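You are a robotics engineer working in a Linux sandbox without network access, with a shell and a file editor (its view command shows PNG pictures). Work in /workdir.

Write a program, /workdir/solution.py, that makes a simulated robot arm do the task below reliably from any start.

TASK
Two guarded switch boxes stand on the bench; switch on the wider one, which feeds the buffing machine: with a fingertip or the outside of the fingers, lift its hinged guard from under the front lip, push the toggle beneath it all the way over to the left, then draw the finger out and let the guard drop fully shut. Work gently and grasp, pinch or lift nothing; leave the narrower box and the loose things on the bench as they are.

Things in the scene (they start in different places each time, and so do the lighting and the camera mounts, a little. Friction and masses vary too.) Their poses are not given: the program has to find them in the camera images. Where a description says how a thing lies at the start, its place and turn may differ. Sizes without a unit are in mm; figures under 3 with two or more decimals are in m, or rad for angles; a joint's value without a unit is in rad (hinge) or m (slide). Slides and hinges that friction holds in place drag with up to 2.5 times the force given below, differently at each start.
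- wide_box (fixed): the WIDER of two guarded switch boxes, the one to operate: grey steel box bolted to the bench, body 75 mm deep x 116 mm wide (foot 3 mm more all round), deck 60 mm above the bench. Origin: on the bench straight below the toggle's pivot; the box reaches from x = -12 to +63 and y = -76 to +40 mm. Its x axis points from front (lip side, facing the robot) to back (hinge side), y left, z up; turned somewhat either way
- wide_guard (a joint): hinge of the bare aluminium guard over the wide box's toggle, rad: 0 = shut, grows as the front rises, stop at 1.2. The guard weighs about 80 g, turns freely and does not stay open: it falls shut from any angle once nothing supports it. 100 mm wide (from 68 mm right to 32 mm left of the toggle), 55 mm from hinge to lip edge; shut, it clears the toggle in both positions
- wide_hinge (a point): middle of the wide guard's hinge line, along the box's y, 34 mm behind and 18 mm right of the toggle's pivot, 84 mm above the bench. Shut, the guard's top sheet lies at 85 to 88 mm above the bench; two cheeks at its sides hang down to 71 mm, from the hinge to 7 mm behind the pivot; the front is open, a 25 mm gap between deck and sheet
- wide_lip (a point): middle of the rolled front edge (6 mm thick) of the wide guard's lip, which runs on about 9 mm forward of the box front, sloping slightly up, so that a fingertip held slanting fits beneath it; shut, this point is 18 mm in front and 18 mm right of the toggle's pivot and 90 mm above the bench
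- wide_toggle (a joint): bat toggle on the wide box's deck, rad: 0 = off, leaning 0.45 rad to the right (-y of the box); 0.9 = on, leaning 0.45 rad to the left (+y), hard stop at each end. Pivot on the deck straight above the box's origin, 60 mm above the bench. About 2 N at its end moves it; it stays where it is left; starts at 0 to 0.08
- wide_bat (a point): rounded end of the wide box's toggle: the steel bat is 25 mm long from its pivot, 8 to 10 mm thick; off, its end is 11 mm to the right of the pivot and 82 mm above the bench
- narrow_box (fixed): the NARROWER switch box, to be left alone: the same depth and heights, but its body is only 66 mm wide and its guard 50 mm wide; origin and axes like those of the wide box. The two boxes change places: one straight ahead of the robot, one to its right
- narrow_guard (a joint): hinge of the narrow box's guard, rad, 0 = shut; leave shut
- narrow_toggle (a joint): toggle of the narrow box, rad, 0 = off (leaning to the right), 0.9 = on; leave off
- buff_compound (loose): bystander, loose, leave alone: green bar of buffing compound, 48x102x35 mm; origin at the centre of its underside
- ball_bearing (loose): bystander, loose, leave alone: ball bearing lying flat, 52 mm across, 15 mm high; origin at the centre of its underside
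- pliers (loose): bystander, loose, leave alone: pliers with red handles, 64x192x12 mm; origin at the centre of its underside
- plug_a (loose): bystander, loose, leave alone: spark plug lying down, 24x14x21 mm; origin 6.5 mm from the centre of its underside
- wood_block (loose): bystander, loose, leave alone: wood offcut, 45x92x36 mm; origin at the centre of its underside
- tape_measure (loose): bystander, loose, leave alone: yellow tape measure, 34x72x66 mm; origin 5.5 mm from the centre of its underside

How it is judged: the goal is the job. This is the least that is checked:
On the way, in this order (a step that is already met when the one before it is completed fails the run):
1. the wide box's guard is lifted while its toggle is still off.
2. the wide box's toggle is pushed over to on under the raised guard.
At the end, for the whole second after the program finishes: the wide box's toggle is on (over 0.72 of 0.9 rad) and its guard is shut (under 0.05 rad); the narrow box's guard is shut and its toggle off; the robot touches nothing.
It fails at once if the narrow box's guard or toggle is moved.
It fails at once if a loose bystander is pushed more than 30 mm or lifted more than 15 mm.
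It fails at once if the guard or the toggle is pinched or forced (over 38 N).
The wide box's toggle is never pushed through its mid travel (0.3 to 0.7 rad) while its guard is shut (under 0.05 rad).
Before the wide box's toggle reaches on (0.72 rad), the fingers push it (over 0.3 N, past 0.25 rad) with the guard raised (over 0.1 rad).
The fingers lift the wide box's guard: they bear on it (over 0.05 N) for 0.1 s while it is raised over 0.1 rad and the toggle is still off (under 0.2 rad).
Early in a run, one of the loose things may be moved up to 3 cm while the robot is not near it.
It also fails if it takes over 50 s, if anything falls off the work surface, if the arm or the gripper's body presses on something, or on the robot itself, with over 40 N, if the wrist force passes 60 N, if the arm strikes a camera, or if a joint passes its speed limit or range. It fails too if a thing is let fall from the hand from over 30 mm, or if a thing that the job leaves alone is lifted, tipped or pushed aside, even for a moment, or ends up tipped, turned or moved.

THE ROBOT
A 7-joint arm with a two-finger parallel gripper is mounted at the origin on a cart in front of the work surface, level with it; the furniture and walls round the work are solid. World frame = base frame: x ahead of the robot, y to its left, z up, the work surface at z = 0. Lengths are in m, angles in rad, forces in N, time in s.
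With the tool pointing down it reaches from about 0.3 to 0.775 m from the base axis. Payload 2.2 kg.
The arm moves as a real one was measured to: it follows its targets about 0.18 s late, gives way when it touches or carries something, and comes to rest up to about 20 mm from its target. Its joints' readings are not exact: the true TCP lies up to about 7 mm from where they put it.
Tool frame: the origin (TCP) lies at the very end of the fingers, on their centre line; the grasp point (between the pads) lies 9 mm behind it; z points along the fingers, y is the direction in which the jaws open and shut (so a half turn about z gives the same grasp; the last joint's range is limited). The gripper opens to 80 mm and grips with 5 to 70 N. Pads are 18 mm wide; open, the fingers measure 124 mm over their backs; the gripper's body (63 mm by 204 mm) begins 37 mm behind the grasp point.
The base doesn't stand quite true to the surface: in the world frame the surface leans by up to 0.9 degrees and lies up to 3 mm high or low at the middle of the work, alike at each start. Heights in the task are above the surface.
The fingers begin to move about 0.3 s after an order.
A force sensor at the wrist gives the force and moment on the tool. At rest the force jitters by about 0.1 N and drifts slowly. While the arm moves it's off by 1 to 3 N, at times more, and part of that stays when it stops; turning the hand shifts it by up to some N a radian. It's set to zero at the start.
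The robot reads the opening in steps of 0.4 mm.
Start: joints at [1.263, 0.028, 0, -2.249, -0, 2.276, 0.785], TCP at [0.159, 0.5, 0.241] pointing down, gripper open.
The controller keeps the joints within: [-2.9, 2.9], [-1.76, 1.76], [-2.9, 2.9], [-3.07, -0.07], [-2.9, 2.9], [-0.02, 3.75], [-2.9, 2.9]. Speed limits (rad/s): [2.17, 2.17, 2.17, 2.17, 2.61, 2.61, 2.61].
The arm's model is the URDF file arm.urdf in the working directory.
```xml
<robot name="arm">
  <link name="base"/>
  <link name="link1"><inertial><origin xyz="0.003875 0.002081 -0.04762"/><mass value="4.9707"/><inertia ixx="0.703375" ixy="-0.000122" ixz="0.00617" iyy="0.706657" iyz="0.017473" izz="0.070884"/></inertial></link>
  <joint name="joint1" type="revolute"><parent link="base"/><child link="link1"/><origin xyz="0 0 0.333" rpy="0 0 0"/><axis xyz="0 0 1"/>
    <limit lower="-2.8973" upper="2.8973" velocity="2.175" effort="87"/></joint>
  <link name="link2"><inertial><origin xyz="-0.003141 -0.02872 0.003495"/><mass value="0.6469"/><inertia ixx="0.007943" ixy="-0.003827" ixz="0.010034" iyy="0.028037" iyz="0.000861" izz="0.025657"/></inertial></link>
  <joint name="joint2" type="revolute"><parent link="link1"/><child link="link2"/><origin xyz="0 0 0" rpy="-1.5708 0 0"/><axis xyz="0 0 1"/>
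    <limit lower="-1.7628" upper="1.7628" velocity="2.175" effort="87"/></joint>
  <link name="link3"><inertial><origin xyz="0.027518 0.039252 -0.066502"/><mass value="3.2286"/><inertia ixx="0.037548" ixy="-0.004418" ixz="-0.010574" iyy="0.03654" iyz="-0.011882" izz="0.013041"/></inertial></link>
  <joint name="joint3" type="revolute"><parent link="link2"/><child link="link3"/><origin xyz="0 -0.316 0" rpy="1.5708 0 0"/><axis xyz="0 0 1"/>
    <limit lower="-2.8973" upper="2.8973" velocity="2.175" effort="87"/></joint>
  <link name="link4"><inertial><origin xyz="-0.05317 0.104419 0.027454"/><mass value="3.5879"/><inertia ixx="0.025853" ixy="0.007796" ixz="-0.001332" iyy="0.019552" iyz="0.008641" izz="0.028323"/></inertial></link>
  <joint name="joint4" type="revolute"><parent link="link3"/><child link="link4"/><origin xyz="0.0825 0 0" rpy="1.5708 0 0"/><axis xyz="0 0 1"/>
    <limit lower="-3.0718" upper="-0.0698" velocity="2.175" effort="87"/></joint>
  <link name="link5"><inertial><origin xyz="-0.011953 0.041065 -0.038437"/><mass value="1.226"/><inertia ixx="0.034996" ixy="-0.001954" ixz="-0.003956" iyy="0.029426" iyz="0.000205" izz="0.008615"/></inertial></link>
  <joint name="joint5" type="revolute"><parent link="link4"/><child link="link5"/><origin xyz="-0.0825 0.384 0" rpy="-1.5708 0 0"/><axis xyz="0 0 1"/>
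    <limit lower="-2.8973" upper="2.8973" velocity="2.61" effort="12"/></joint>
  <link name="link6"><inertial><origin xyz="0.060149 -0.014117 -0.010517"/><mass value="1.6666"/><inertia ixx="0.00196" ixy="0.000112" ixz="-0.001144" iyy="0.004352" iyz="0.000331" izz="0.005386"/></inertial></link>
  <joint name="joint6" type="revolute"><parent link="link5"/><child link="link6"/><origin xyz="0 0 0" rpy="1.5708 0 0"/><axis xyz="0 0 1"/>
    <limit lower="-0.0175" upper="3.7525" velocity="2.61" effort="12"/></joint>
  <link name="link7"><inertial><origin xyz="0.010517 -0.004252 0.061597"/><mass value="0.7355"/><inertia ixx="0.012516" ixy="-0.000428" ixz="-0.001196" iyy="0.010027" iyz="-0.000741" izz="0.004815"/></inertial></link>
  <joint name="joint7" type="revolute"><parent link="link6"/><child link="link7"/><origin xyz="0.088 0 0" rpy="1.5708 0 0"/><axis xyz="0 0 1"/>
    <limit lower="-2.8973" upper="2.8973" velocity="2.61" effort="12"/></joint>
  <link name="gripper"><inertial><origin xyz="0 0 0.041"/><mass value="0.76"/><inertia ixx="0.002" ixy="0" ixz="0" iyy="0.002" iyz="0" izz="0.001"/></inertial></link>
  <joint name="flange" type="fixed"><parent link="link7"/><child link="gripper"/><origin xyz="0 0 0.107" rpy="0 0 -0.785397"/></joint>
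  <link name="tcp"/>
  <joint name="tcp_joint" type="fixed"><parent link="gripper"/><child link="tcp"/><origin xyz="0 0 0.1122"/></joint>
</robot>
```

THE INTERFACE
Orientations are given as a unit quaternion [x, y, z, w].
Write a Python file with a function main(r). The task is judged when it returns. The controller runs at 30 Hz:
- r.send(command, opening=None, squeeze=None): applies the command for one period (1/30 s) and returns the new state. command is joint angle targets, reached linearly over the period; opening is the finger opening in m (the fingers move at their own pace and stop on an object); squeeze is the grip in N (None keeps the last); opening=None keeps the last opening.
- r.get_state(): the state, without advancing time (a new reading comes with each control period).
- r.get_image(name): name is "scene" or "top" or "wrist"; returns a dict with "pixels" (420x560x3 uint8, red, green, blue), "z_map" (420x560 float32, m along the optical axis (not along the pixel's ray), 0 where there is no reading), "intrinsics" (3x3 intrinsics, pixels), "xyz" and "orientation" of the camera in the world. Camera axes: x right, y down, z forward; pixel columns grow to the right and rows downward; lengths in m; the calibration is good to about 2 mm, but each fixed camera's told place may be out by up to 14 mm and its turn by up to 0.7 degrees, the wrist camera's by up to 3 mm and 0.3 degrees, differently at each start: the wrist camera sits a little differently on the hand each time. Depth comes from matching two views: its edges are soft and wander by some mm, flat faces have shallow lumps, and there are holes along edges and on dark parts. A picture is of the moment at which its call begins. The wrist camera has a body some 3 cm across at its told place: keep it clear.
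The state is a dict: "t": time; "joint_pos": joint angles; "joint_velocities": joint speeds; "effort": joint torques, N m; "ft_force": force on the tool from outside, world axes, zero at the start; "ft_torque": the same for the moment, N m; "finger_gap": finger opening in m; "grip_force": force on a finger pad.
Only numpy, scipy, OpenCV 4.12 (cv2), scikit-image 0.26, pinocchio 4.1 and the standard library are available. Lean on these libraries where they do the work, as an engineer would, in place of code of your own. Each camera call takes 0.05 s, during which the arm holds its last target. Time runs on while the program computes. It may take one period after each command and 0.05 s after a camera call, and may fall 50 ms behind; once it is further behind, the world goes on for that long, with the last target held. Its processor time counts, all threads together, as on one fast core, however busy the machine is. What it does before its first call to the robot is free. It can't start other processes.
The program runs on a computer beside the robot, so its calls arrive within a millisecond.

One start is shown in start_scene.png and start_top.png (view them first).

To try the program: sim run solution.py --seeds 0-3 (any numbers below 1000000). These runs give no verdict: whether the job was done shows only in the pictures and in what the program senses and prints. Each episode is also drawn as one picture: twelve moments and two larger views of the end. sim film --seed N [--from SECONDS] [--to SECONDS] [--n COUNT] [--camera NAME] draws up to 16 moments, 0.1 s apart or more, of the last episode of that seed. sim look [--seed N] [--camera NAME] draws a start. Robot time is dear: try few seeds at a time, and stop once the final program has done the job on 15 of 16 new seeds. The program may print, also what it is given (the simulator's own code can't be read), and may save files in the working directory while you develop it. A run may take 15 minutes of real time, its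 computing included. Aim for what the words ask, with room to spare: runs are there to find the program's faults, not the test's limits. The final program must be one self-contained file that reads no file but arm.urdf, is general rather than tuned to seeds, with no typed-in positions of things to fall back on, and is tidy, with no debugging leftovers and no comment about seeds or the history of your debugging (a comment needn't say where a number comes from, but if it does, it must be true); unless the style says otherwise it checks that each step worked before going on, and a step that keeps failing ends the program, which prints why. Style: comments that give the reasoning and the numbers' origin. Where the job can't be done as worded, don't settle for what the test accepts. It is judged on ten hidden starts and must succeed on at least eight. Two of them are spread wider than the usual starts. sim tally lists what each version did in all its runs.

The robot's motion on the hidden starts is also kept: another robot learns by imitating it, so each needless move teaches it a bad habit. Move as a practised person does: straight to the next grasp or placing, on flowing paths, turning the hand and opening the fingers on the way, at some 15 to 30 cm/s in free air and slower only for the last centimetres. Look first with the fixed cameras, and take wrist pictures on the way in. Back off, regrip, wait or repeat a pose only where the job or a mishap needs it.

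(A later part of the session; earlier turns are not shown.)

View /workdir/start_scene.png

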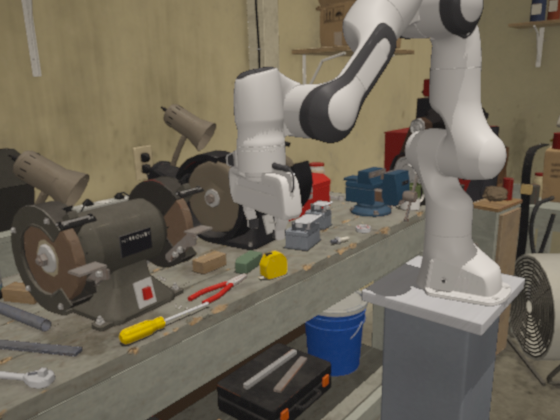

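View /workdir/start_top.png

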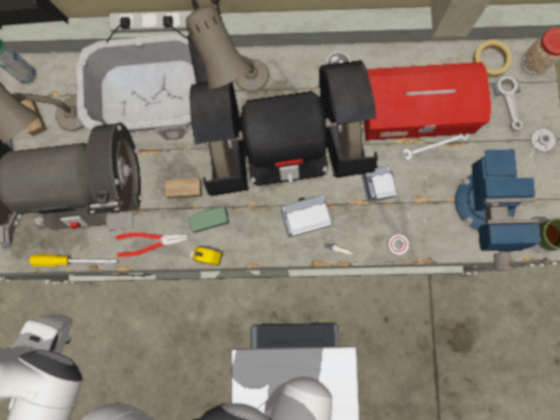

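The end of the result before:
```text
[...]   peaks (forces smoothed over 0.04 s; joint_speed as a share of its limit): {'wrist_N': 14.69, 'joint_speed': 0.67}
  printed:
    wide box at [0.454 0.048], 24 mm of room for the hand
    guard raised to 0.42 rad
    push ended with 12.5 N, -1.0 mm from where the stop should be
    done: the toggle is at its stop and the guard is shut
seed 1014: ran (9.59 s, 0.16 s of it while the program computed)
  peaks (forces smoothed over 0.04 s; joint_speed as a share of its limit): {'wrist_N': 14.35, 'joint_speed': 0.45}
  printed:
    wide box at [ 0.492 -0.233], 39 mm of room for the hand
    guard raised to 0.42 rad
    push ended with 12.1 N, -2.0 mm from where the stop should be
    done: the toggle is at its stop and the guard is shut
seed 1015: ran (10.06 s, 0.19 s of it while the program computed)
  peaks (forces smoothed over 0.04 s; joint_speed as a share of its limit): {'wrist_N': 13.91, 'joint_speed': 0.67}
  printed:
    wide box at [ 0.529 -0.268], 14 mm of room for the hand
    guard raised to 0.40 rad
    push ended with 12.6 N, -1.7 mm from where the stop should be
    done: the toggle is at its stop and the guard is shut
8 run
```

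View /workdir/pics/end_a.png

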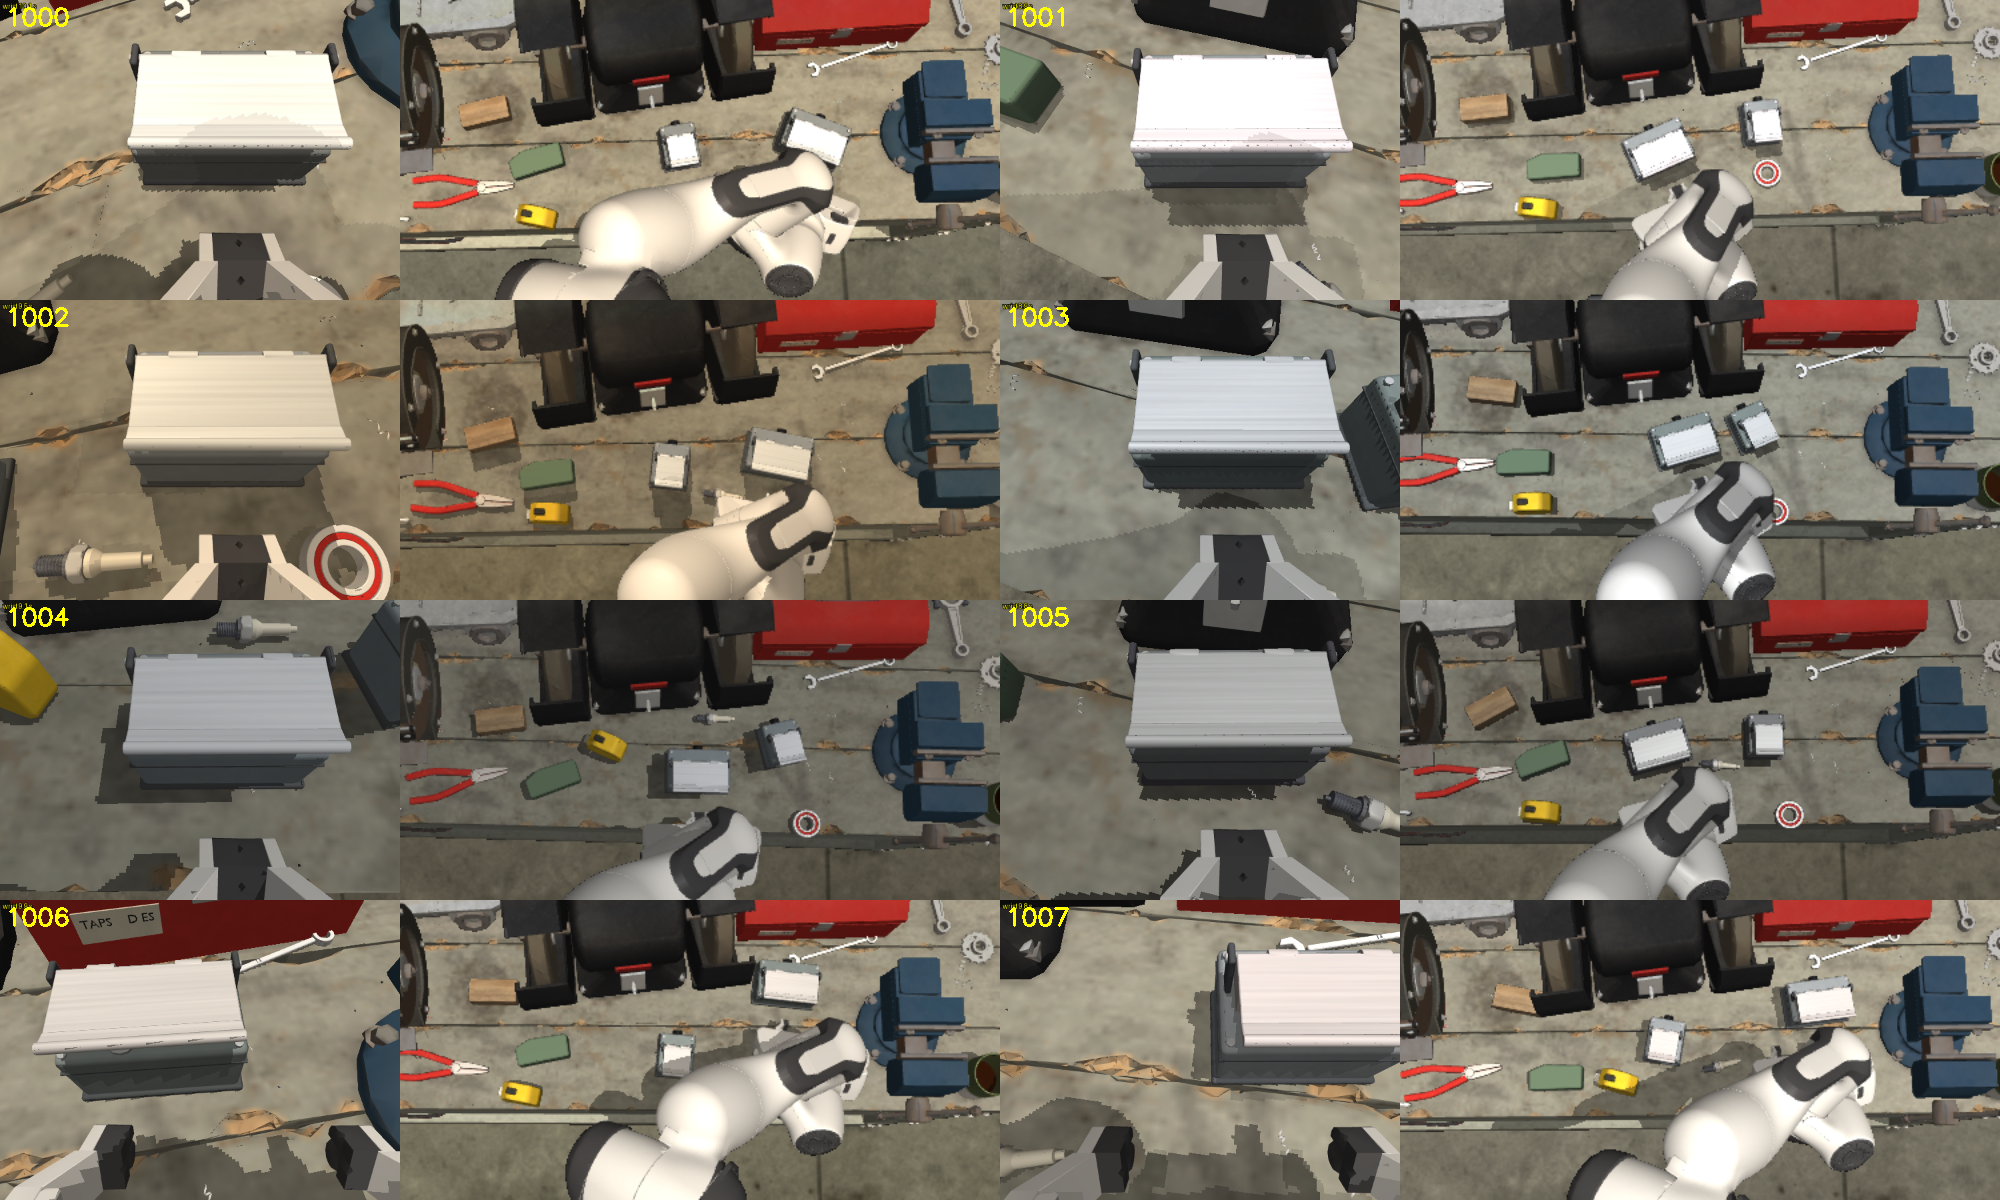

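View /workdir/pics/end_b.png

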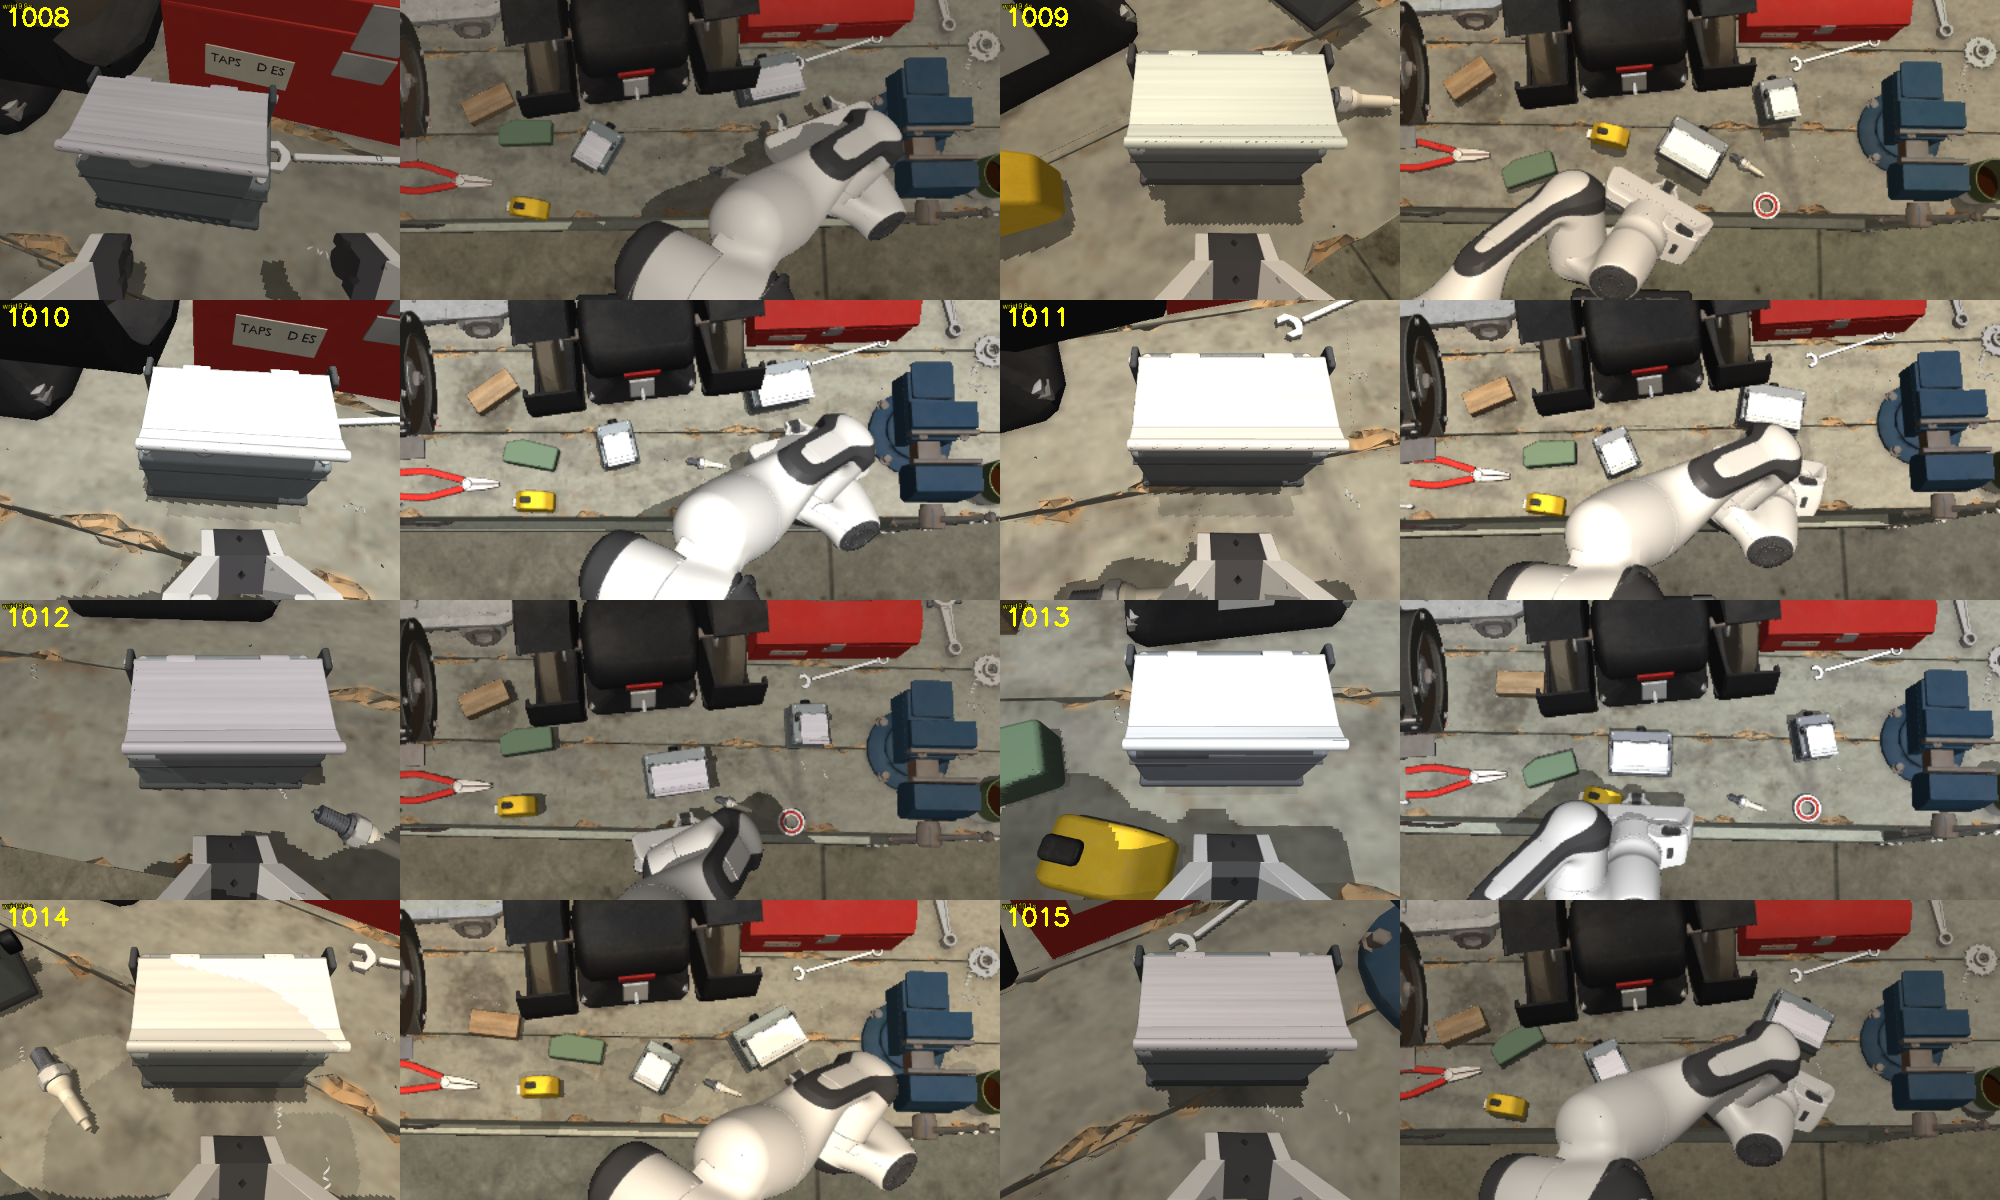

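```bash
cd /workdir; sim film --seed 1013 --from 2.4 --to 8.4 --n 16 --camera wrist; sim film --seed 1013 --from 0 --to 9.1 --n 4 --camera top; sim tally; ls -t pics | head -3
```

```bash
cd /workdir; cat solution.py
```

```text
picture: /workdir/pics/part_2_1013.png
picture: /workdir/pics/part_3_1013.png
version 1, dev/cap.py: 19 runs, on seeds 0-4,9,14,18,27,31,40-41,48,52,66,73,77-78,85; peak wrist force 0 N, highest fall 0 mm, largest shift of a thing to be left alone 0 mm
version 2, dev/survey.py: 1 runs, on seeds 27; peak wrist force 5 N, highest fall 0 mm, largest shift of a thing to be left alone 0 mm
version 3, trial.py: 1 runs, on seeds 2; peak wrist force 15 N, highest fall 0 mm, largest shift of a thing to be left alone 0 mm
version 4, trial.py: 2 runs, on seeds 1,40; peak wrist force 18 N, highest fall 0 mm, largest shift of a thing to be left alone 0 mm
version 5, trial.py: 1 runs, on seeds 60; peak wrist force 13 N, highest fall 0 mm, largest shift of a thing to be left alone 0 mm
version 6, trial.py: 1 runs, on seeds 48; peak wrist force 15 N, highest fall 0 mm, largest shift of a thing to be left alone 0 mm
version 7, trial.py: 1 runs, on seeds 78; peak wrist force 13 N, highest fall 0 mm, largest shift of a thing to be left alone 0 mm
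version 8, trial.py: 4 runs, on seeds 31,52,66,85; peak wrist force 15 N, highest fall 0 mm, largest shift of a thing to be left alone 0 mm
version 9, solution.py as it stands: 16 runs, on seeds 1000-1015; peak wrist force 15 N, highest fall 0 mm, largest shift of a thing to be left alone 0 mm
part_3_1013.png
part_2_1013.png
end_b.png
```

```text
"""Switch on the wider of two guarded switch boxes.

The fingertips, held slanting, scoop the guard up by its lip and slide in to the right of the toggle. With
the guard riding on their upper side they push the toggle left to its stop, then draw out so that the guard
slides down them and shuts. The top camera finds the box; wrist pictures on the way in place it exactly.

Lengths are in m. The box frame is the task's: origin on the bench below the toggle, x to the back, y left.
"""
import cv2
import numpy as np
import pinocchio as pin
from scipy.interpolate import CubicSpline
from scipy.ndimage import gaussian_filter1d, maximum_filter1d
from scipy.optimize import least_squares
from scipy.spatial.distance import cdist
from scipy.spatial.transform import Rotation

cv2.setNumThreads(1)  # the time of all threads counts against the control period

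PERIOD = 1 / 30
TRIES = 3

# ---- The wide box, from the task's description (box frame)
GUARD_WIDTH, GUARD_DEPTH = 0.100, 0.055
GUARD_MID_X, GUARD_MID_Y = 0.0065, -0.018
GUARD_HEIGHT = 0.089          # between the sheet's top (88 mm) and the middle of the lip (90 mm)
SHEET_TOP = 0.088
HINGE_X, HINGE_Z = 0.034, 0.084
BAT_LEAN = 0.45
BALL_RADIUS, BALL_ARM = 0.005, 0.020  # the bat is 25 mm long and 10 mm thick at its rounded end
BALL_Z = 0.060 + BALL_ARM * np.cos(BAT_LEAN)            # its centre's height at either stop
BAT_OFF_Y = -BALL_ARM * np.sin(BAT_LEAN) - BALL_RADIUS  # the ball's right side, off...
BAT_ON_Y = BALL_ARM * np.sin(BAT_LEAN) - BALL_RADIUS    # ...and on

# ---- The fingers (tool frame; y points to the right when the hand faces the box)
TIP_THICKNESS = 0.014         # of one fingertip along y, measured in wrist pictures
PAD_HALF_WIDTH = 0.009        # the pads are 18 mm wide...
PAD_LENGTH = 0.018            # ...and as long, their middle lying 9 mm behind the TCP
FULL_OPENING = 0.08
# Ways to use them, as (opening, y of the face that pushes). The open ways move the gripper's body 40 mm to
# the right or 54 mm to the left; the idle finger then passes outside the box.
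SHUT = (0.0, -TIP_THICKNESS)
LEFT_FINGER = (FULL_OPENING, -FULL_OPENING / 2 - TIP_THICKNESS)
RIGHT_FINGER = (FULL_OPENING, FULL_OPENING / 2)

# ---- The arm's own controller, rounded from a fit to logged targets, angles and torques: a joint spring and
# a Cartesian spring at the flange, each with a damper, working against dry friction in the joints.
JOINT_STIFFNESS = np.array([40, 30, 50, 25, 35, 25, 10.0])
JOINT_DAMPING = np.array([4, 6, 5, 5, 3, 2, 1.0])
FLANGE_STIFFNESS = np.repeat([400.0, 15.0], 3)
FLANGE_DAMPING = np.repeat([37.0, 2.0], 3)
JOINT_FRICTION = np.array([0.75, 1.15, 0.66, 1.0, 0.8, 0.55, 0.5])
ROTOR_INERTIA = 0.1
LEAD = 3 * PERIOD             # a target is reached over one period and acts two periods later

# With the elbow straight up, joint 6 runs out of range before the fingers slant enough at a near box.
# Leaning the elbow to the left and rolling the forearm over leaves room; the search starts from this posture.
ROLLED_POSTURE = np.array([1.2, 0.9, -1.0, -2.5, 2.3, 2.5, -0.9])

# ---- Speeds (m/s), times (s) and forces (N)
FREE_SPEED, NEAR_SPEED, CONTACT_SPEED, PUSH_SPEED = 0.28, 0.12, 0.055, 0.03
ACCELERATION = 0.45
BLEND_TIME = 0.5              # short enough for a correction to be complete before the fingers reach the lip
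SNAG_FORCE = 14.0             # the guard weighs only 0.8 N, but the sensor errs by some N after the swing
TOGGLE_FORCE = 2.5            # the slackest toggle: 2 N at its end, felt at the ball's centre
STOP_FORCE = 12.0             # the stiffest takes about 10 N once the finger's edge bears on the shaft
JAM_FORCE = 20.0              # about half of what counts as forcing it


class Failure(Exception):
    """A step did not work."""


# ------------------------------------------------------------------------------------------------ kinematics

MODEL = pin.buildModelFromUrdf("arm.urdf")
DATA = MODEL.createData()
TCP, FLANGE = MODEL.getFrameId("tcp"), MODEL.getFrameId("gripper")
LOWER, UPPER = MODEL.lowerPositionLimit, MODEL.upperPositionLimit


def tcp_pose(q):
    pin.framesForwardKinematics(MODEL, DATA, q)
    return DATA.oMf[TCP].copy()


def jacobian(q, frame=TCP):
    return pin.computeFrameJacobian(MODEL, DATA, q, frame, pin.LOCAL_WORLD_ALIGNED)


def pose_error(goal, q):
    pose = tcp_pose(q)
    return np.r_[goal.translation - pose.translation, pin.log3(goal.rotation @ pose.rotation.T)]


def solve_ik(goal, q, steps=3, centring=0.0):
    """Newton steps from q; `centring` spends the spare freedom on keeping away from the joint limits."""
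    for _ in range(steps):
        jac = jacobian(q)
        away = centring * (np.maximum(q - LOWER, 0.05) ** -2 - np.maximum(UPPER - q, 0.05) ** -2)
        step = away + jac.T @ np.linalg.solve(jac @ jac.T + 1e-6 * np.eye(6), pose_error(goal, q) - jac @ away)
        q = q + step * 0.2 / max(np.abs(step).max(), 0.2)
    return q


def to_frame(pose, points):
    """World points in the frame `pose`."""
    return (points - pose.translation) @ pose.rotation


def about_z(angle):
    return pin.rpy.rpyToMatrix(0.0, 0.0, float(angle))


def smoothstep(u):
    u = np.clip(u, 0, 1)
    return u * u * (3 - 2 * u)


# ------------------------------------------------------------------------------------------------ perception

def camera_pose(image):
    return pin.SE3(Rotation.from_quat(image["orientation"]).as_matrix(), np.array(image["xyz"], float))


class View:
    """Every `stride`th pixel of a depth picture as a world point, the camera being `shift` off its told place."""

    def __init__(self, image, stride=1, shift=0.0):
        depth = cv2.medianBlur(image["z_map"], 3)[::stride, ::stride]  # drops single stray readings
        k, camera = np.asarray(image["intrinsics"]), camera_pose(image)
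        v, u = np.indices(depth.shape) * stride
        rays = np.dstack([(u - k[0, 2]) / k[0, 0], (v - k[1, 2]) / k[1, 1], np.ones(depth.shape)])
        self.rays = rays @ camera.rotation.T
        self.eye = camera.translation + shift
        self.points = self.eye + self.rays * depth[..., None]
        self.valid = depth > 0


def bench_frame(view, region):
    """A frame lying in the bench, with the world's heading: a plane fitted in ever narrower bands."""
    points = view.points[region & view.valid & (np.abs(view.points[..., 2]) < 0.04)]
    if len(points) < 200:
        raise Failure("too little of the bench is in view")
    points = points[::len(points) // 3000 + 1]
    design = np.c_[points[:, :2], np.ones(len(points))]
    plane = np.array([0, 0, np.median(points[:, 2])])
    for band in (0.015, 0.008, 0.004):
        near = np.abs(points[:, 2] - design @ plane) < band
        plane = np.linalg.lstsq(design[near], points[near, 2], rcond=None)[0]
    return pin.SE3(pin.exp3(np.array([plane[1], -plane[0], 0.0])), np.array([0, 0, plane[2]]))


def guard_patches(view, bench, region, kernel):
    """Patches at guard height, as (outline in the bench frame, which of its points are the patch's own edge).

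    Soft depth edges smear points along their rays, so the outline is where the rays cut the guard's plane.
    Outline made by the picture's border or by something taller is not the patch's own.
    """
    height = to_frame(bench, view.points)[..., 2]
    eye, rays = to_frame(bench, view.eye), view.rays @ bench.rotation
    square = np.ones((kernel, kernel), np.uint8)
    mask = (region & view.valid & (np.abs(height - GUARD_HEIGHT) < 0.012)).astype(np.uint8)
    mask = cv2.morphologyEx(mask, cv2.MORPH_CLOSE, np.ones((3, 3), np.uint8))  # fills holes in the depth
    mask = cv2.morphologyEx(mask, cv2.MORPH_OPEN, square)  # drops the flanks of taller things
    hidden = (view.valid & (height > GUARD_HEIGHT + 0.02)).astype(np.uint8)
    hidden[[0, -1]] = hidden[:, [0, -1]] = 1
    hidden = cv2.dilate(hidden, square) > 0
    patches = []
    for contour in cv2.findContours(mask, cv2.RETR_EXTERNAL, cv2.CHAIN_APPROX_NONE)[0]:
        u, v = contour[:, 0].T
        outline = eye[:2] + rays[v, u, :2] * ((GUARD_HEIGHT - eye[2]) / rays[v, u, 2])[:, None]
        patches.append((outline.astype(np.float32), ~hidden[v, u]))
    return patches


def fit_guard(outline, own, turn, tolerance, depth=np.inf):
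    """The box frame (in the bench frame) that lays the guard's edges on an outline turned by about `turn`.

    Only the outline up to `depth` behind the lip's edge is used.
    """
    edge = outline[own]

    def local(p):
        return ((edge - p[:2]) @ about_z(p[2])[:2, :2]).T

    def misses(p):
        x, y = local(p)
        return np.maximum(np.abs(x) - GUARD_DEPTH / 2, np.abs(y) - GUARD_WIDTH / 2)

    p = np.r_[cv2.minAreaRect(outline)[0], turn]  # the guard's middle and its turn
    for scale in (4 * tolerance, tolerance):
        used = local(p)[0] < depth - GUARD_DEPTH / 2
        if used.sum() < 20:
            raise Failure("too little of the guard is in view")
        p = least_squares(lambda trial: misses(trial)[used], p, loss="cauchy", f_scale=scale,
                          x_scale=[0.01, 0.01, 0.2], ftol=1e-4, max_nfev=15).x
    fitting = used & (np.abs(misses(p)) < 2 * tolerance)
    x, y = local(p)[:, fitting]
    # Most of the lip fixes depth and turn; a good piece of one side fixes the place along it.
    if fitting.sum() < 0.5 * used.sum() or np.ptp(y) < 0.6 * GUARD_WIDTH or np.ptp(x) < 0.015:
        raise Failure("the outline in view does not match the wide guard")
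    rotation = about_z(p[2])
    return pin.SE3(rotation, np.r_[p[:2], 0] - rotation @ [GUARD_MID_X, GUARD_MID_Y, 0])


def survey(image):
    """The wide box's rough frame, and all that stands round it as (x, y, height) columns.

    The top camera's told pose is less sure than the bench's height, so the bench is taken to lie at z = 0.
    """
    view = View(image)
    reach = np.linalg.norm(view.points[..., :2], axis=-1)
    region = (reach > 0.3) & (reach < 0.85) & (view.points[..., 0] > 0.27)  # within reach, clear of the arm
    bench = bench_frame(view, region)
    guards = []
    for outline, own in guard_patches(view, bench, region, kernel=7):
        corners = cv2.boxPoints(cv2.minAreaRect(outline))
        short, long = sorted((corners[1] - corners[0], corners[2] - corners[1]), key=np.linalg.norm)
        # Guards stand mostly free and are 55 mm deep. The narrow one is about square; the wide one, even
        # with a quarter hidden by the buffer's hood, is over 70 mm long.
        if own.mean() > 0.5 and 0.035 < np.linalg.norm(short) < 0.07 < np.linalg.norm(long) < 0.125:
            turn = np.arctan(short[1] / short[0])  # the lip faces the robot
            guards.append((cv2.contourArea(outline), outline, own, turn))
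    if not guards:
        raise Failure("the top camera shows no wide guard")
    box = fit_guard(*max(guards, key=lambda guard: guard[0])[1:], tolerance=0.003)

    columns = to_frame(bench, view.points[::2, ::2][(region & view.valid)[::2, ::2]])
    x, y, z = to_frame(box, columns).T
    itself = (np.abs(x - 0.02) < 0.06) & (np.abs(y - GUARD_MID_Y) < 0.075) & (z < 0.11)  # with its soft edges
    return box, columns[(z > 0.025) & ~itself & (np.hypot(x, y) < 0.3)]


def camera_shift(image, hand, opening):
    """How far the wrist camera sits from its told place (tool frame), from how it sees the open fingers' pads."""
    view = View(image)
    x, y, z = to_frame(hand, view.points[view.valid]).T
    out = np.abs(y) - opening / 2
    # Each window is wide across its face, to allow for the shift, and narrow along it.
    along_pad = np.abs(z + PAD_LENGTH / 2) < 0.004
    upper = along_pad & (np.abs(x - PAD_HALF_WIDTH) < 0.006) & (np.abs(out - 0.007) < 0.003)
    inner = along_pad & (np.abs(x) < 0.004) & (np.abs(out) < 0.006)
    heel = (np.abs(z + PAD_LENGTH) < 0.006) & (np.abs(x) < 0.004) & (np.abs(out - 0.004) < 0.002)
    left, right = inner & (y < 0), inner & (y > 0)
    if min(face.sum() for face in (upper, left, right, heel)) < 20:
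        raise Failure("the wrist camera does not show the fingers' pads")
    seen = [np.median(x[upper]), (np.median(y[left]) + np.median(y[right])) / 2, np.median(z[heel])]
    return np.array([PAD_HALF_WIDTH, 0, -PAD_LENGTH]) - seen


def locate(view, hand, box):
    """The box frame from a wrist view of the shut guard, given a frame that is good to some 3 cm."""
    x, y, _ = np.moveaxis(to_frame(box, view.points), -1, 0)
    tool = to_frame(hand, view.points)
    fingers = (tool[..., 2] < 0.003) & (np.abs(tool[..., 0]) < 0.016)
    bench = bench_frame(view, np.hypot(x, y) < 0.2)
    region = (np.abs(x - GUARD_MID_X) < 0.07) & (np.abs(y - GUARD_MID_Y) < 0.095) & ~fingers
    patches = guard_patches(view, bench, region, kernel=5)
    if not patches:
        raise Failure("the wrist camera shows no guard")
    outline, own = max(patches, key=lambda patch: cv2.contourArea(patch[0]))
    turn = pin.rpy.matrixToRpy(bench.actInv(box).rotation)[2]
    box = bench * fit_guard(outline, own, turn, tolerance=0.001, depth=0.036)  # short of the hinge brackets
    # Heights count from the guard itself, which is seen from closer than the bench.
    x, y, z = to_frame(box, view.points[view.valid]).T
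    sheet = (np.abs(x - 0.01) < 0.015) & (np.abs(y - GUARD_MID_Y) < 0.04) & (np.abs(z - SHEET_TOP) < 0.01)
    if sheet.sum() < 100:
        raise Failure("too little of the guard is in view")
    return box * pin.SE3(np.eye(3), np.array([0, 0, np.median(z[sheet]) - SHEET_TOP]))


def guard_angle(view, box):
    """The guard's opening, from the flat of its sheet, 20 to 42 mm from the hinge."""
    x, y, z = to_frame(box, view.points[view.valid]).T
    radius = np.hypot(HINGE_X - x, z - HINGE_Z)
    sheet = (radius > 0.02) & (radius < 0.042) & (np.abs(y - GUARD_MID_Y) < 0.04) & (x < HINGE_X) & (z > 0.08)
    if sheet.sum() < 100:
        raise Failure("the wrist camera does not show the guard")
    return np.median(np.arctan2(z - HINGE_Z, HINGE_X - x)[sheet] - np.arcsin((SHEET_TOP - HINGE_Z) / radius[sheet]))


# -------------------------------------------------------------------------------------------------- planning

class Stroke:
    """The hand's attitude and the TCP's way points for the job, in the box frame.

    The fingers point `slant` below level and `turn` to the left of straight in, the camera uppermost.
    """

    def __init__(self, fingers, slant, turn):
        self.opening, self.face = fingers
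        along = about_z(turn) @ [np.cos(slant), 0, -np.sin(slant)]
        upper = about_z(turn) @ [np.sin(slant), 0, np.cos(slant)]
        right = np.cross(along, upper)
        self.rotation = np.c_[upper, right, along]

        def pushing(y):
            """TCP place with the pushing face at y, its end 6 mm and its lower edge 7 mm past the ball's centre.

            The ball then stays on the face as it rolls, the fingers clear the deck by 9 mm, and the raised
            lip stays a few mm short of the gripper's body.
            """
            return np.array([0, y, BALL_Z]) + 0.006 * along + 0.002 * upper - self.face * right
< truncated lines 305-423 >
...translation - stroke.front
    round_base = box.rotation.T @ np.cross(tcp_pose(q_start).translation, [0, 0, 1])
    round_base *= np.linalg.norm(back) / np.linalg.norm(round_base)
    handles = [start.translation, start.translation + 0.3 * round_base,
               stroke.front + 0.08 * back + [-0.02, 0, 0.11], stroke.front + [-0.055, 0, 0.10], stroke.front]
    u = np.linspace(0, 1, 50)[1:-1, None]
    curve = sum(w * u ** i * (1 - u) ** (4 - i) * p for i, (w, p) in enumerate(zip((1, 4, 6, 4, 1), handles)))
    legs = [(p, FREE_SPEED if np.linalg.norm(p - stroke.front) > 0.04 else NEAR_SPEED) for p in curve]
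    places = timed_path(start.translation, legs + stroke.way_in)

    # The hand turns on the way, and has its attitude when it arrives at the front.
    knots = np.linspace(0, len(places) - 1, len(places) // 4).round().astype(int)
    progress = smoothstep(knots / np.linalg.norm(places - stroke.front, axis=1).argmin())
    turn = pin.log3(start.rotation.T @ stroke.rotation)
    goals = [box * pin.SE3(start.rotation @ pin.exp3(turn * part), places[i]) for i, part in zip(knots, progress)]
    # The elbow can lean over late, or at once by a twist of the shoulder; which is smoother depends on the box.
    late = q_start + progress[:, None] * (q_front - q_start)
    early = q_start + np.outer(progress ** 0.4, q_front - q_start)
    early[:, [0, 2]] += np.outer(np.sin(np.pi * progress ** 0.4), [1.2, -1.2])
    path, _ = min((smooth_joint_path(goals, guess, progress) for guess in (late, early)), key=lambda found: found[1])
    spline = CubicSpline(knots, path, bc_type="clamped")

    # Stretch time wherever a joint would pass 65 % of its speed limit or 6 rad/s^2.
    ticks = np.arange(len(places))
    haste = np.maximum(np.abs(spline(ticks, 1)) / PERIOD / (0.65 * MODEL.velocityLimit),
                       np.sqrt(np.abs(spline(ticks, 2)) / PERIOD ** 2 / 6)).max(axis=1)
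    clock = np.cumsum(gaussian_filter1d(maximum_filter1d(np.maximum(haste, 1), 7), 2))
    return spline(np.interp(np.arange(clock[0], clock[-1] + 1), clock, ticks))


def ball_rise(y):
    """How far the bat's ball has carried a finger up, rolling on it, when the finger has pushed it to y."""
    angle = np.arcsin((np.clip(y, BAT_OFF_Y, BAT_ON_Y) + BALL_RADIUS) / BALL_ARM)
    return BALL_ARM * (np.cos(angle) - np.cos(BAT_LEAN)) + BALL_RADIUS * (angle + BAT_LEAN)


# ---------------------------------------------------------------------------------------------------- motion

class Servo:
    """Makes the soft, late arm follow a stream of joint angles to a millimetre or two.

    The torque that the motion needs is turned into a target offset through the arm's stiffness. The feedback
    gains are low: with the arm's delay, much higher ones make the wrist ring.
    """

    def __init__(self, robot, opening):
        self.robot, self.opening = robot, opening
        self.bias = np.zeros(7)  # integrated torque: what the arm's gravity model misses
        self.restart()

    def restart(self):
        """Take the arm's present angles as the goal, at rest."""
        self.state = self.robot.get_state()
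        self.goal, self.velocity = self.q, np.zeros(7)
        self.history = [(self.state["t"], self.goal)]

    def step(self, goal, elapsed=PERIOD, push=(0, 0, 0)):
        """Aim for `goal`, due LEAD from now and `elapsed` after the last one, exerting the force `push`."""
        state = self.robot.get_state()
        velocity = (goal - self.goal) / elapsed
        acceleration = np.clip((velocity - self.velocity) / elapsed, -8, 8)
        self.goal, self.velocity = goal, velocity
        self.history = self.history[-8:] + [(state["t"] + LEAD, goal)]
        times, goals = zip(*self.history)
        before, due = np.transpose([np.interp([state["t"] - PERIOD, state["t"]], times, joint)
                                    for joint in np.transpose(goals)])
        # The error as it will be two periods on, when this target begins to act.
        error = due - state["joint_pos"] + 2 * (due - before - PERIOD * np.asarray(state["joint_velocities"]))

        jac = jacobian(goal, FLANGE)
        stiffness = np.diag(JOINT_STIFFNESS) + jac.T * FLANGE_STIFFNESS @ jac
        damping = np.diag(JOINT_DAMPING) + jac.T * FLANGE_DAMPING @ jac
        inertial = pin.rnea(MODEL, DATA, goal, velocity, acceleration) + ROTOR_INERTIA * acceleration
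        inertial -= pin.computeGeneralizedGravity(MODEL, DATA, goal)
        # Friction is met the way each joint has to go, error included; not in full, or the joints would hunt.
        friction = 0.85 * JOINT_FRICTION * np.tanh((velocity + 3 * error) / 0.02)
        self.bias = self.bias + 2 * PERIOD * stiffness @ error
        torque = damping @ velocity + inertial + friction + self.bias + jacobian(goal)[:3].T @ push
        target = goal + 0.5 * error + np.linalg.solve(stiffness, torque)
        # The squeeze only keeps the fingers firm against the toggle's push: nothing comes between them.
        self.state = self.robot.send(target.clip(LOWER + 0.02, UPPER - 0.02), opening=self.opening, squeeze=40.0)

    @property
    def q(self):
        return np.array(self.state["joint_pos"])

    @property
    def force(self):
        return np.array(self.state["ft_force"])


class Job:
    """The job's steps. All goals are set in the box frame, which wrist pictures correct on the move."""

    def __init__(self, robot):
        self.robot = robot
        self.rough_box, columns = survey(robot.get_image("top"))
        self.box = self.rough_box  # the best estimate
        self.corrections = []      # (time, twist): the steps from the rough frame to it

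        # With the mount known, each wrist picture tells the hand's pose at its very moment.
        image, state = robot.get_image("wrist"), robot.get_state()
        q = np.array(state["joint_pos"])
        self.mount = tcp_pose(q).actInv(camera_pose(image))
        self.shift = camera_shift(image, tcp_pose(q), state["finger_gap"])

        self.stroke, q_front, room = choose_stroke(self.box, columns)
        print(f"wide box at {self.box.translation[:2].round(3)}, {room * 1000:.0f} mm of room for the hand")
        self.reach = plan_reach(q, q_front, self.box, self.stroke)
        self.servo = Servo(robot, self.stroke.opening)

    def now(self):
        return self.robot.get_state()["t"]

    def steering_box(self):
        """The box frame with each correction eased in, so that the path bends and does not jump."""
        box, now = self.rough_box, self.now()
        for time, twist in self.corrections:
            box = box * pin.exp6(twist * smoothstep((now - time) / BLEND_TIME))
        return box

    def tip(self):
        """Where the TCP is, in the box frame."""
        return self.box.actInv(tcp_pose(self.servo.q).translation)

    def aim(self):
        """The pose that the servo aims for, in the box frame."""
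        return self.steering_box().actInv(tcp_pose(self.servo.goal))

    # ---- Motions. These generators yield after each period, so that a step can watch while they run.

    def play(self, rows):
        """A path's rows, read off by the clock since pictures take time too, each with the time since the last."""
        spline, tick, last = CubicSpline(np.arange(len(rows)), rows), 0.0, self.now() - PERIOD
        while tick < len(rows) - 1:
            now = self.now()
            elapsed, last = np.clip(now - last, PERIOD, 4 * PERIOD), now
            tick += elapsed / PERIOD
            yield spline(min(tick, len(rows) - 1)), elapsed

    def swing_in(self):
        """Follow the planned reach, carried along by the corrections."""
        for q, elapsed in self.play(self.reach):
            self.servo.step(solve_ik(self.steering_box() * self.rough_box.actInv(tcp_pose(q)), q), elapsed)
            yield

    def move(self, legs):
        """Follow (point, speed) legs from rest, easing the hand into the stroke's attitude."""
        start, began = self.aim(), self.now()
        askew = pin.log3(self.stroke.rotation.T @ start.rotation)
        for place, elapsed in self.play(timed_path(start.translation, legs)):
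            rotation = self.stroke.rotation @ pin.exp3(askew * (1 - smoothstep((self.now() - began) / BLEND_TIME)))
            self.servo.step(solve_ik(self.steering_box() * pin.SE3(rotation, place), self.servo.goal), elapsed)
            yield

    # ---- Looking

    def wrist_view(self):
        image = self.robot.get_image("wrist")
        hand = camera_pose(image) * self.mount.inverse()
        return View(image, 2, hand.rotation @ self.shift), hand

    def guard_in_view(self):
        """Whether the guard should be near and well inside the wrist picture (which spans +-0.7 by +-0.5)."""
        middle = self.box.act(np.array([GUARD_MID_X, GUARD_MID_Y, GUARD_HEIGHT]))
        x, y, z = (tcp_pose(self.servo.q) * self.mount).actInv(middle)
        return z < 0.3 and abs(x) < 0.5 * z and abs(y) < 0.35 * z

    def correct_box(self):
        """Take a wrist picture and steer by it from now on. Returns whether it showed the box."""
        try:
            box = locate(*self.wrist_view(), self.box)
        except Failure as failure:
            print("wrist picture not used:", failure)
            return False
        self.corrections.append((self.now(), pin.log6(self.box.actInv(box)).vector))
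        self.box = box
        return True

    def guard_opening(self):
        return guard_angle(self.wrist_view()[0], self.box)

    # ---- The steps

    def watch(self, motion, until):
        """Run a motion until a condition holds; give up if the hand meets something or falls short."""
        for _ in motion:
            if np.linalg.norm(self.servo.force) > SNAG_FORCE:
                raise Failure("the hand met something on the way in")
            if until():
                return
        raise Failure("the hand did not get where it was sent")

    def lift_guard(self, motion):
        """Run `motion` up to the bat, placing the box on the way and seeing that the guard comes up."""
        stroke = self.stroke

        def within(distance):
            return np.linalg.norm(self.tip() - stroke.under_lip) < distance

        # Look as soon as the guard is in view, and again if need be; do not come nearer than 90 mm unsure.
        seen, next_look = False, 0.0
        while not seen:
            self.watch(motion, lambda: within(0.09) or self.guard_in_view() and self.now() >= next_look)
            last_chance, next_look = within(0.09), self.now() + 0.25
            seen = self.correct_box()
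            if last_chance and not seen:
                raise Failure("the wrist camera did not find the box")
        # A last picture from close by leaves little travel for the joints' reading errors to act on.
        self.watch(motion, lambda: within(0.055))
        self.correct_box()

        self.watch(motion, lambda: np.linalg.norm(self.tip() - stroke.beside) < 0.012)
        opening = self.guard_opening()
        print(f"guard raised to {opening:.2f} rad")
        if opening < 0.2:  # even the flattest stroke holds it over 0.3 rad open here
            raise Failure("the guard did not come up")
        self.watch(motion, lambda: self.aim().translation[1] > stroke.touching[1] - 0.002)

    def push_toggle(self):
        """Keep going left until the toggle's stop is felt where it should be.

        The goal runs on while the finger is held up, so the soft arm builds up force; the more, the slower.
        """
        stroke, servo, left = self.stroke, self.servo, self.box.rotation[:, 1]
        start, calm, bias = self.aim(), servo.force, servo.bias
        travel, resistance, places = 0.0, 0.0, []  # places of the pushing face
        for _ in range(round(3 / PERIOD)):
            travel += PERIOD * PUSH_SPEED * np.clip((STOP_FORCE - resistance) / 5, 0.2, 1)
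            places.append(self.tip()[1] - stroke.touching[1] + BAT_OFF_Y)
            # Rising with the ball keeps it from rubbing on the finger, which would double the force.
            offset = [0, travel, ball_rise(places[-1] + LEAD * PUSH_SPEED / 2)]
            goal = self.steering_box() * pin.SE3(start.rotation, start.translation + offset)
            servo.step(solve_ik(goal, servo.goal), push=TOGGLE_FORCE * smoothstep(travel / 0.004) * left)
            resistance, beyond = (calm - servo.force) @ left, places[-1] - BAT_ON_Y
            stalled = len(places) > 3 and places[-1] - places[-4] < 0.0004
            # The shaft meets the finger's edge up to 2 mm before the ball would; the rest allows for error.
            stopped = stalled and resistance > STOP_FORCE and beyond > -0.005
            if stopped or resistance > JAM_FORCE or beyond > 0.004:
                break
        servo.bias = bias  # let go of the force that was built up
        servo.restart()
        print(f"push ended with {resistance:.1f} N, {beyond * 1000:+.1f} mm from where the stop should be")
        if not stopped:
            raise Failure("the toggle's stop was not felt there")

    def draw_out(self):
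        """Draw the fingers out and see that the guard is shut."""
        for _ in self.move(self.stroke.way_out):
            pass
        for _ in range(TRIES):
            opening = self.guard_opening()
            if opening < 0.04:  # shut is under 0.05 rad; the picture is good to about 0.01
                return
            for _ in range(10):
                self.servo.step(self.servo.goal)
        raise Failure(f"the guard stays {opening:.2f} rad open")

    def back_off(self):
        """After a mishap, go back to where the box can be looked at afresh."""
        self.servo.restart()
        self.servo.step(self.servo.goal)  # stop pressing on whatever was met
        here, stroke = self.tip(), self.stroke
        if np.linalg.norm(here - stroke.lookout) > 0.13:  # still swinging in: no safe way round is known
            raise Failure("the way to the box is blocked")
        # Straight out first, low enough to set the guard down if it is on the fingers.
        out = np.array([min(here[0] - 0.01, stroke.front[0]), here[1], here[2]])
        if here[0] > stroke.under_lip[0]:
            out[2] = stroke.front[2]
        for _ in self.move([(out, CONTACT_SPEED), (stroke.lookout, NEAR_SPEED)]):
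            pass

    def run(self):
        motion = self.swing_in()
        for _ in range(TRIES):
            try:
                self.lift_guard(motion)
                self.push_toggle()
            except Failure as failure:
                print("backing off:", failure)
                self.back_off()
                motion = self.move(self.stroke.way_in)
            else:
                return self.draw_out()
        raise Failure(f"the toggle was not switched on in {TRIES} tries")


def main(r):
    try:
        Job(r).run()
        print("done: the toggle is at its stop and the guard is shut")
    except Failure as failure:
        print("stopped:", failure)
```

View /workdir/pics/part_2_1013.png

View /workdir/pics/part_3_1013.png

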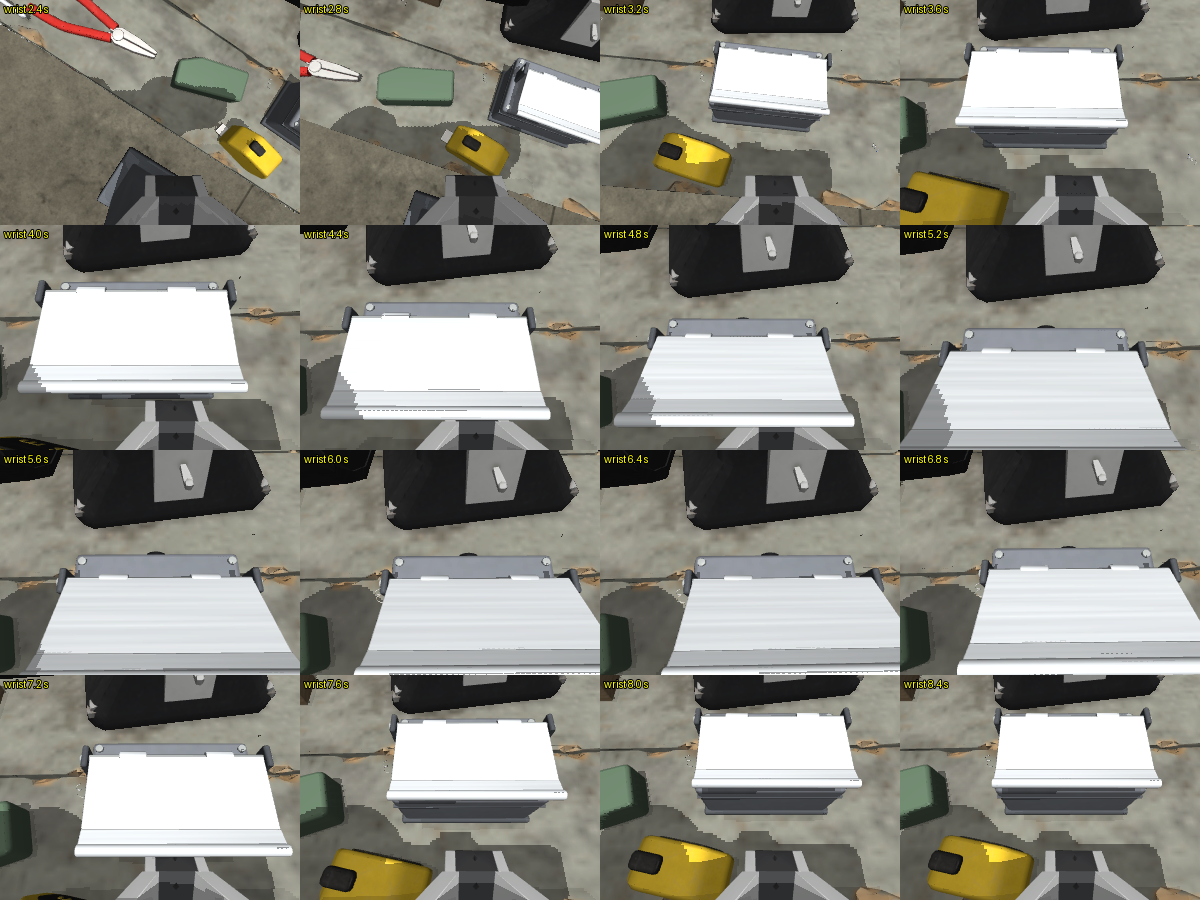

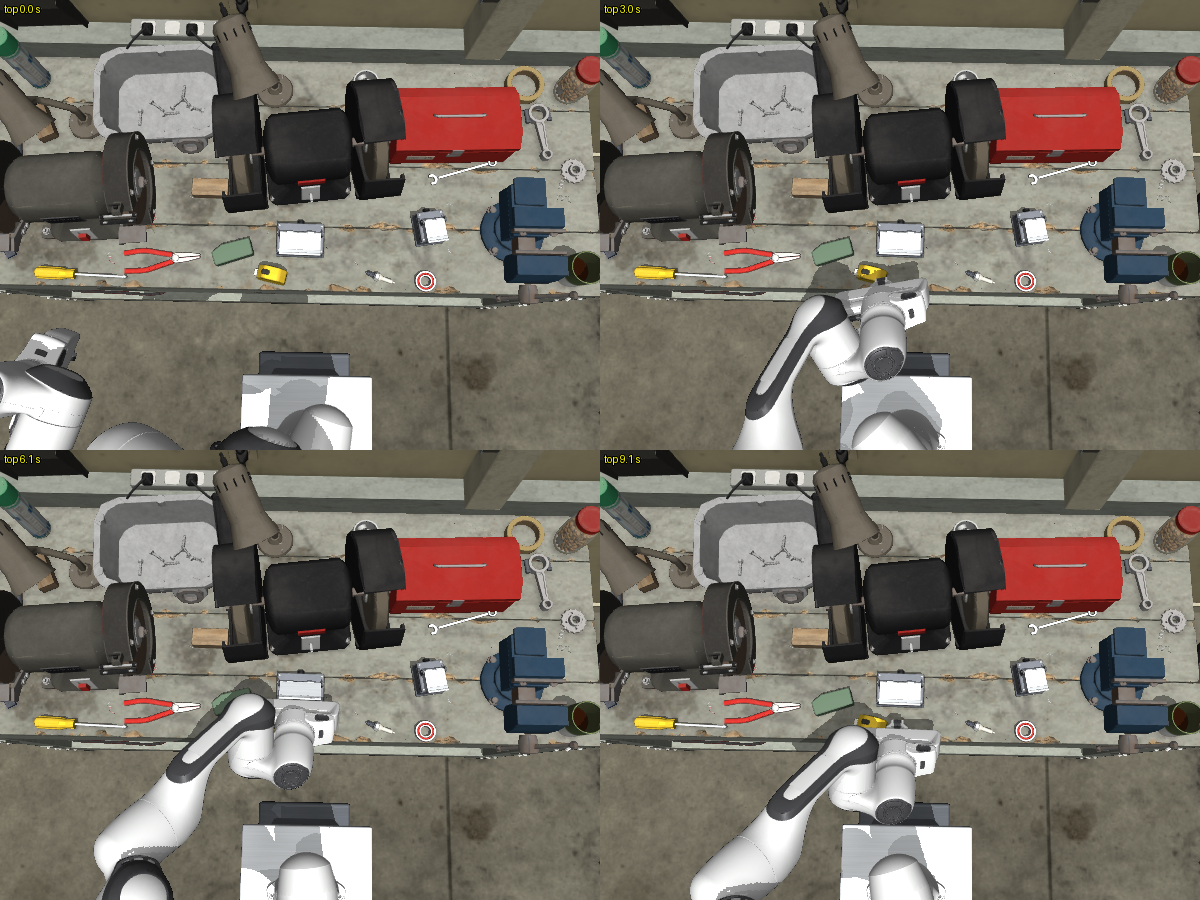

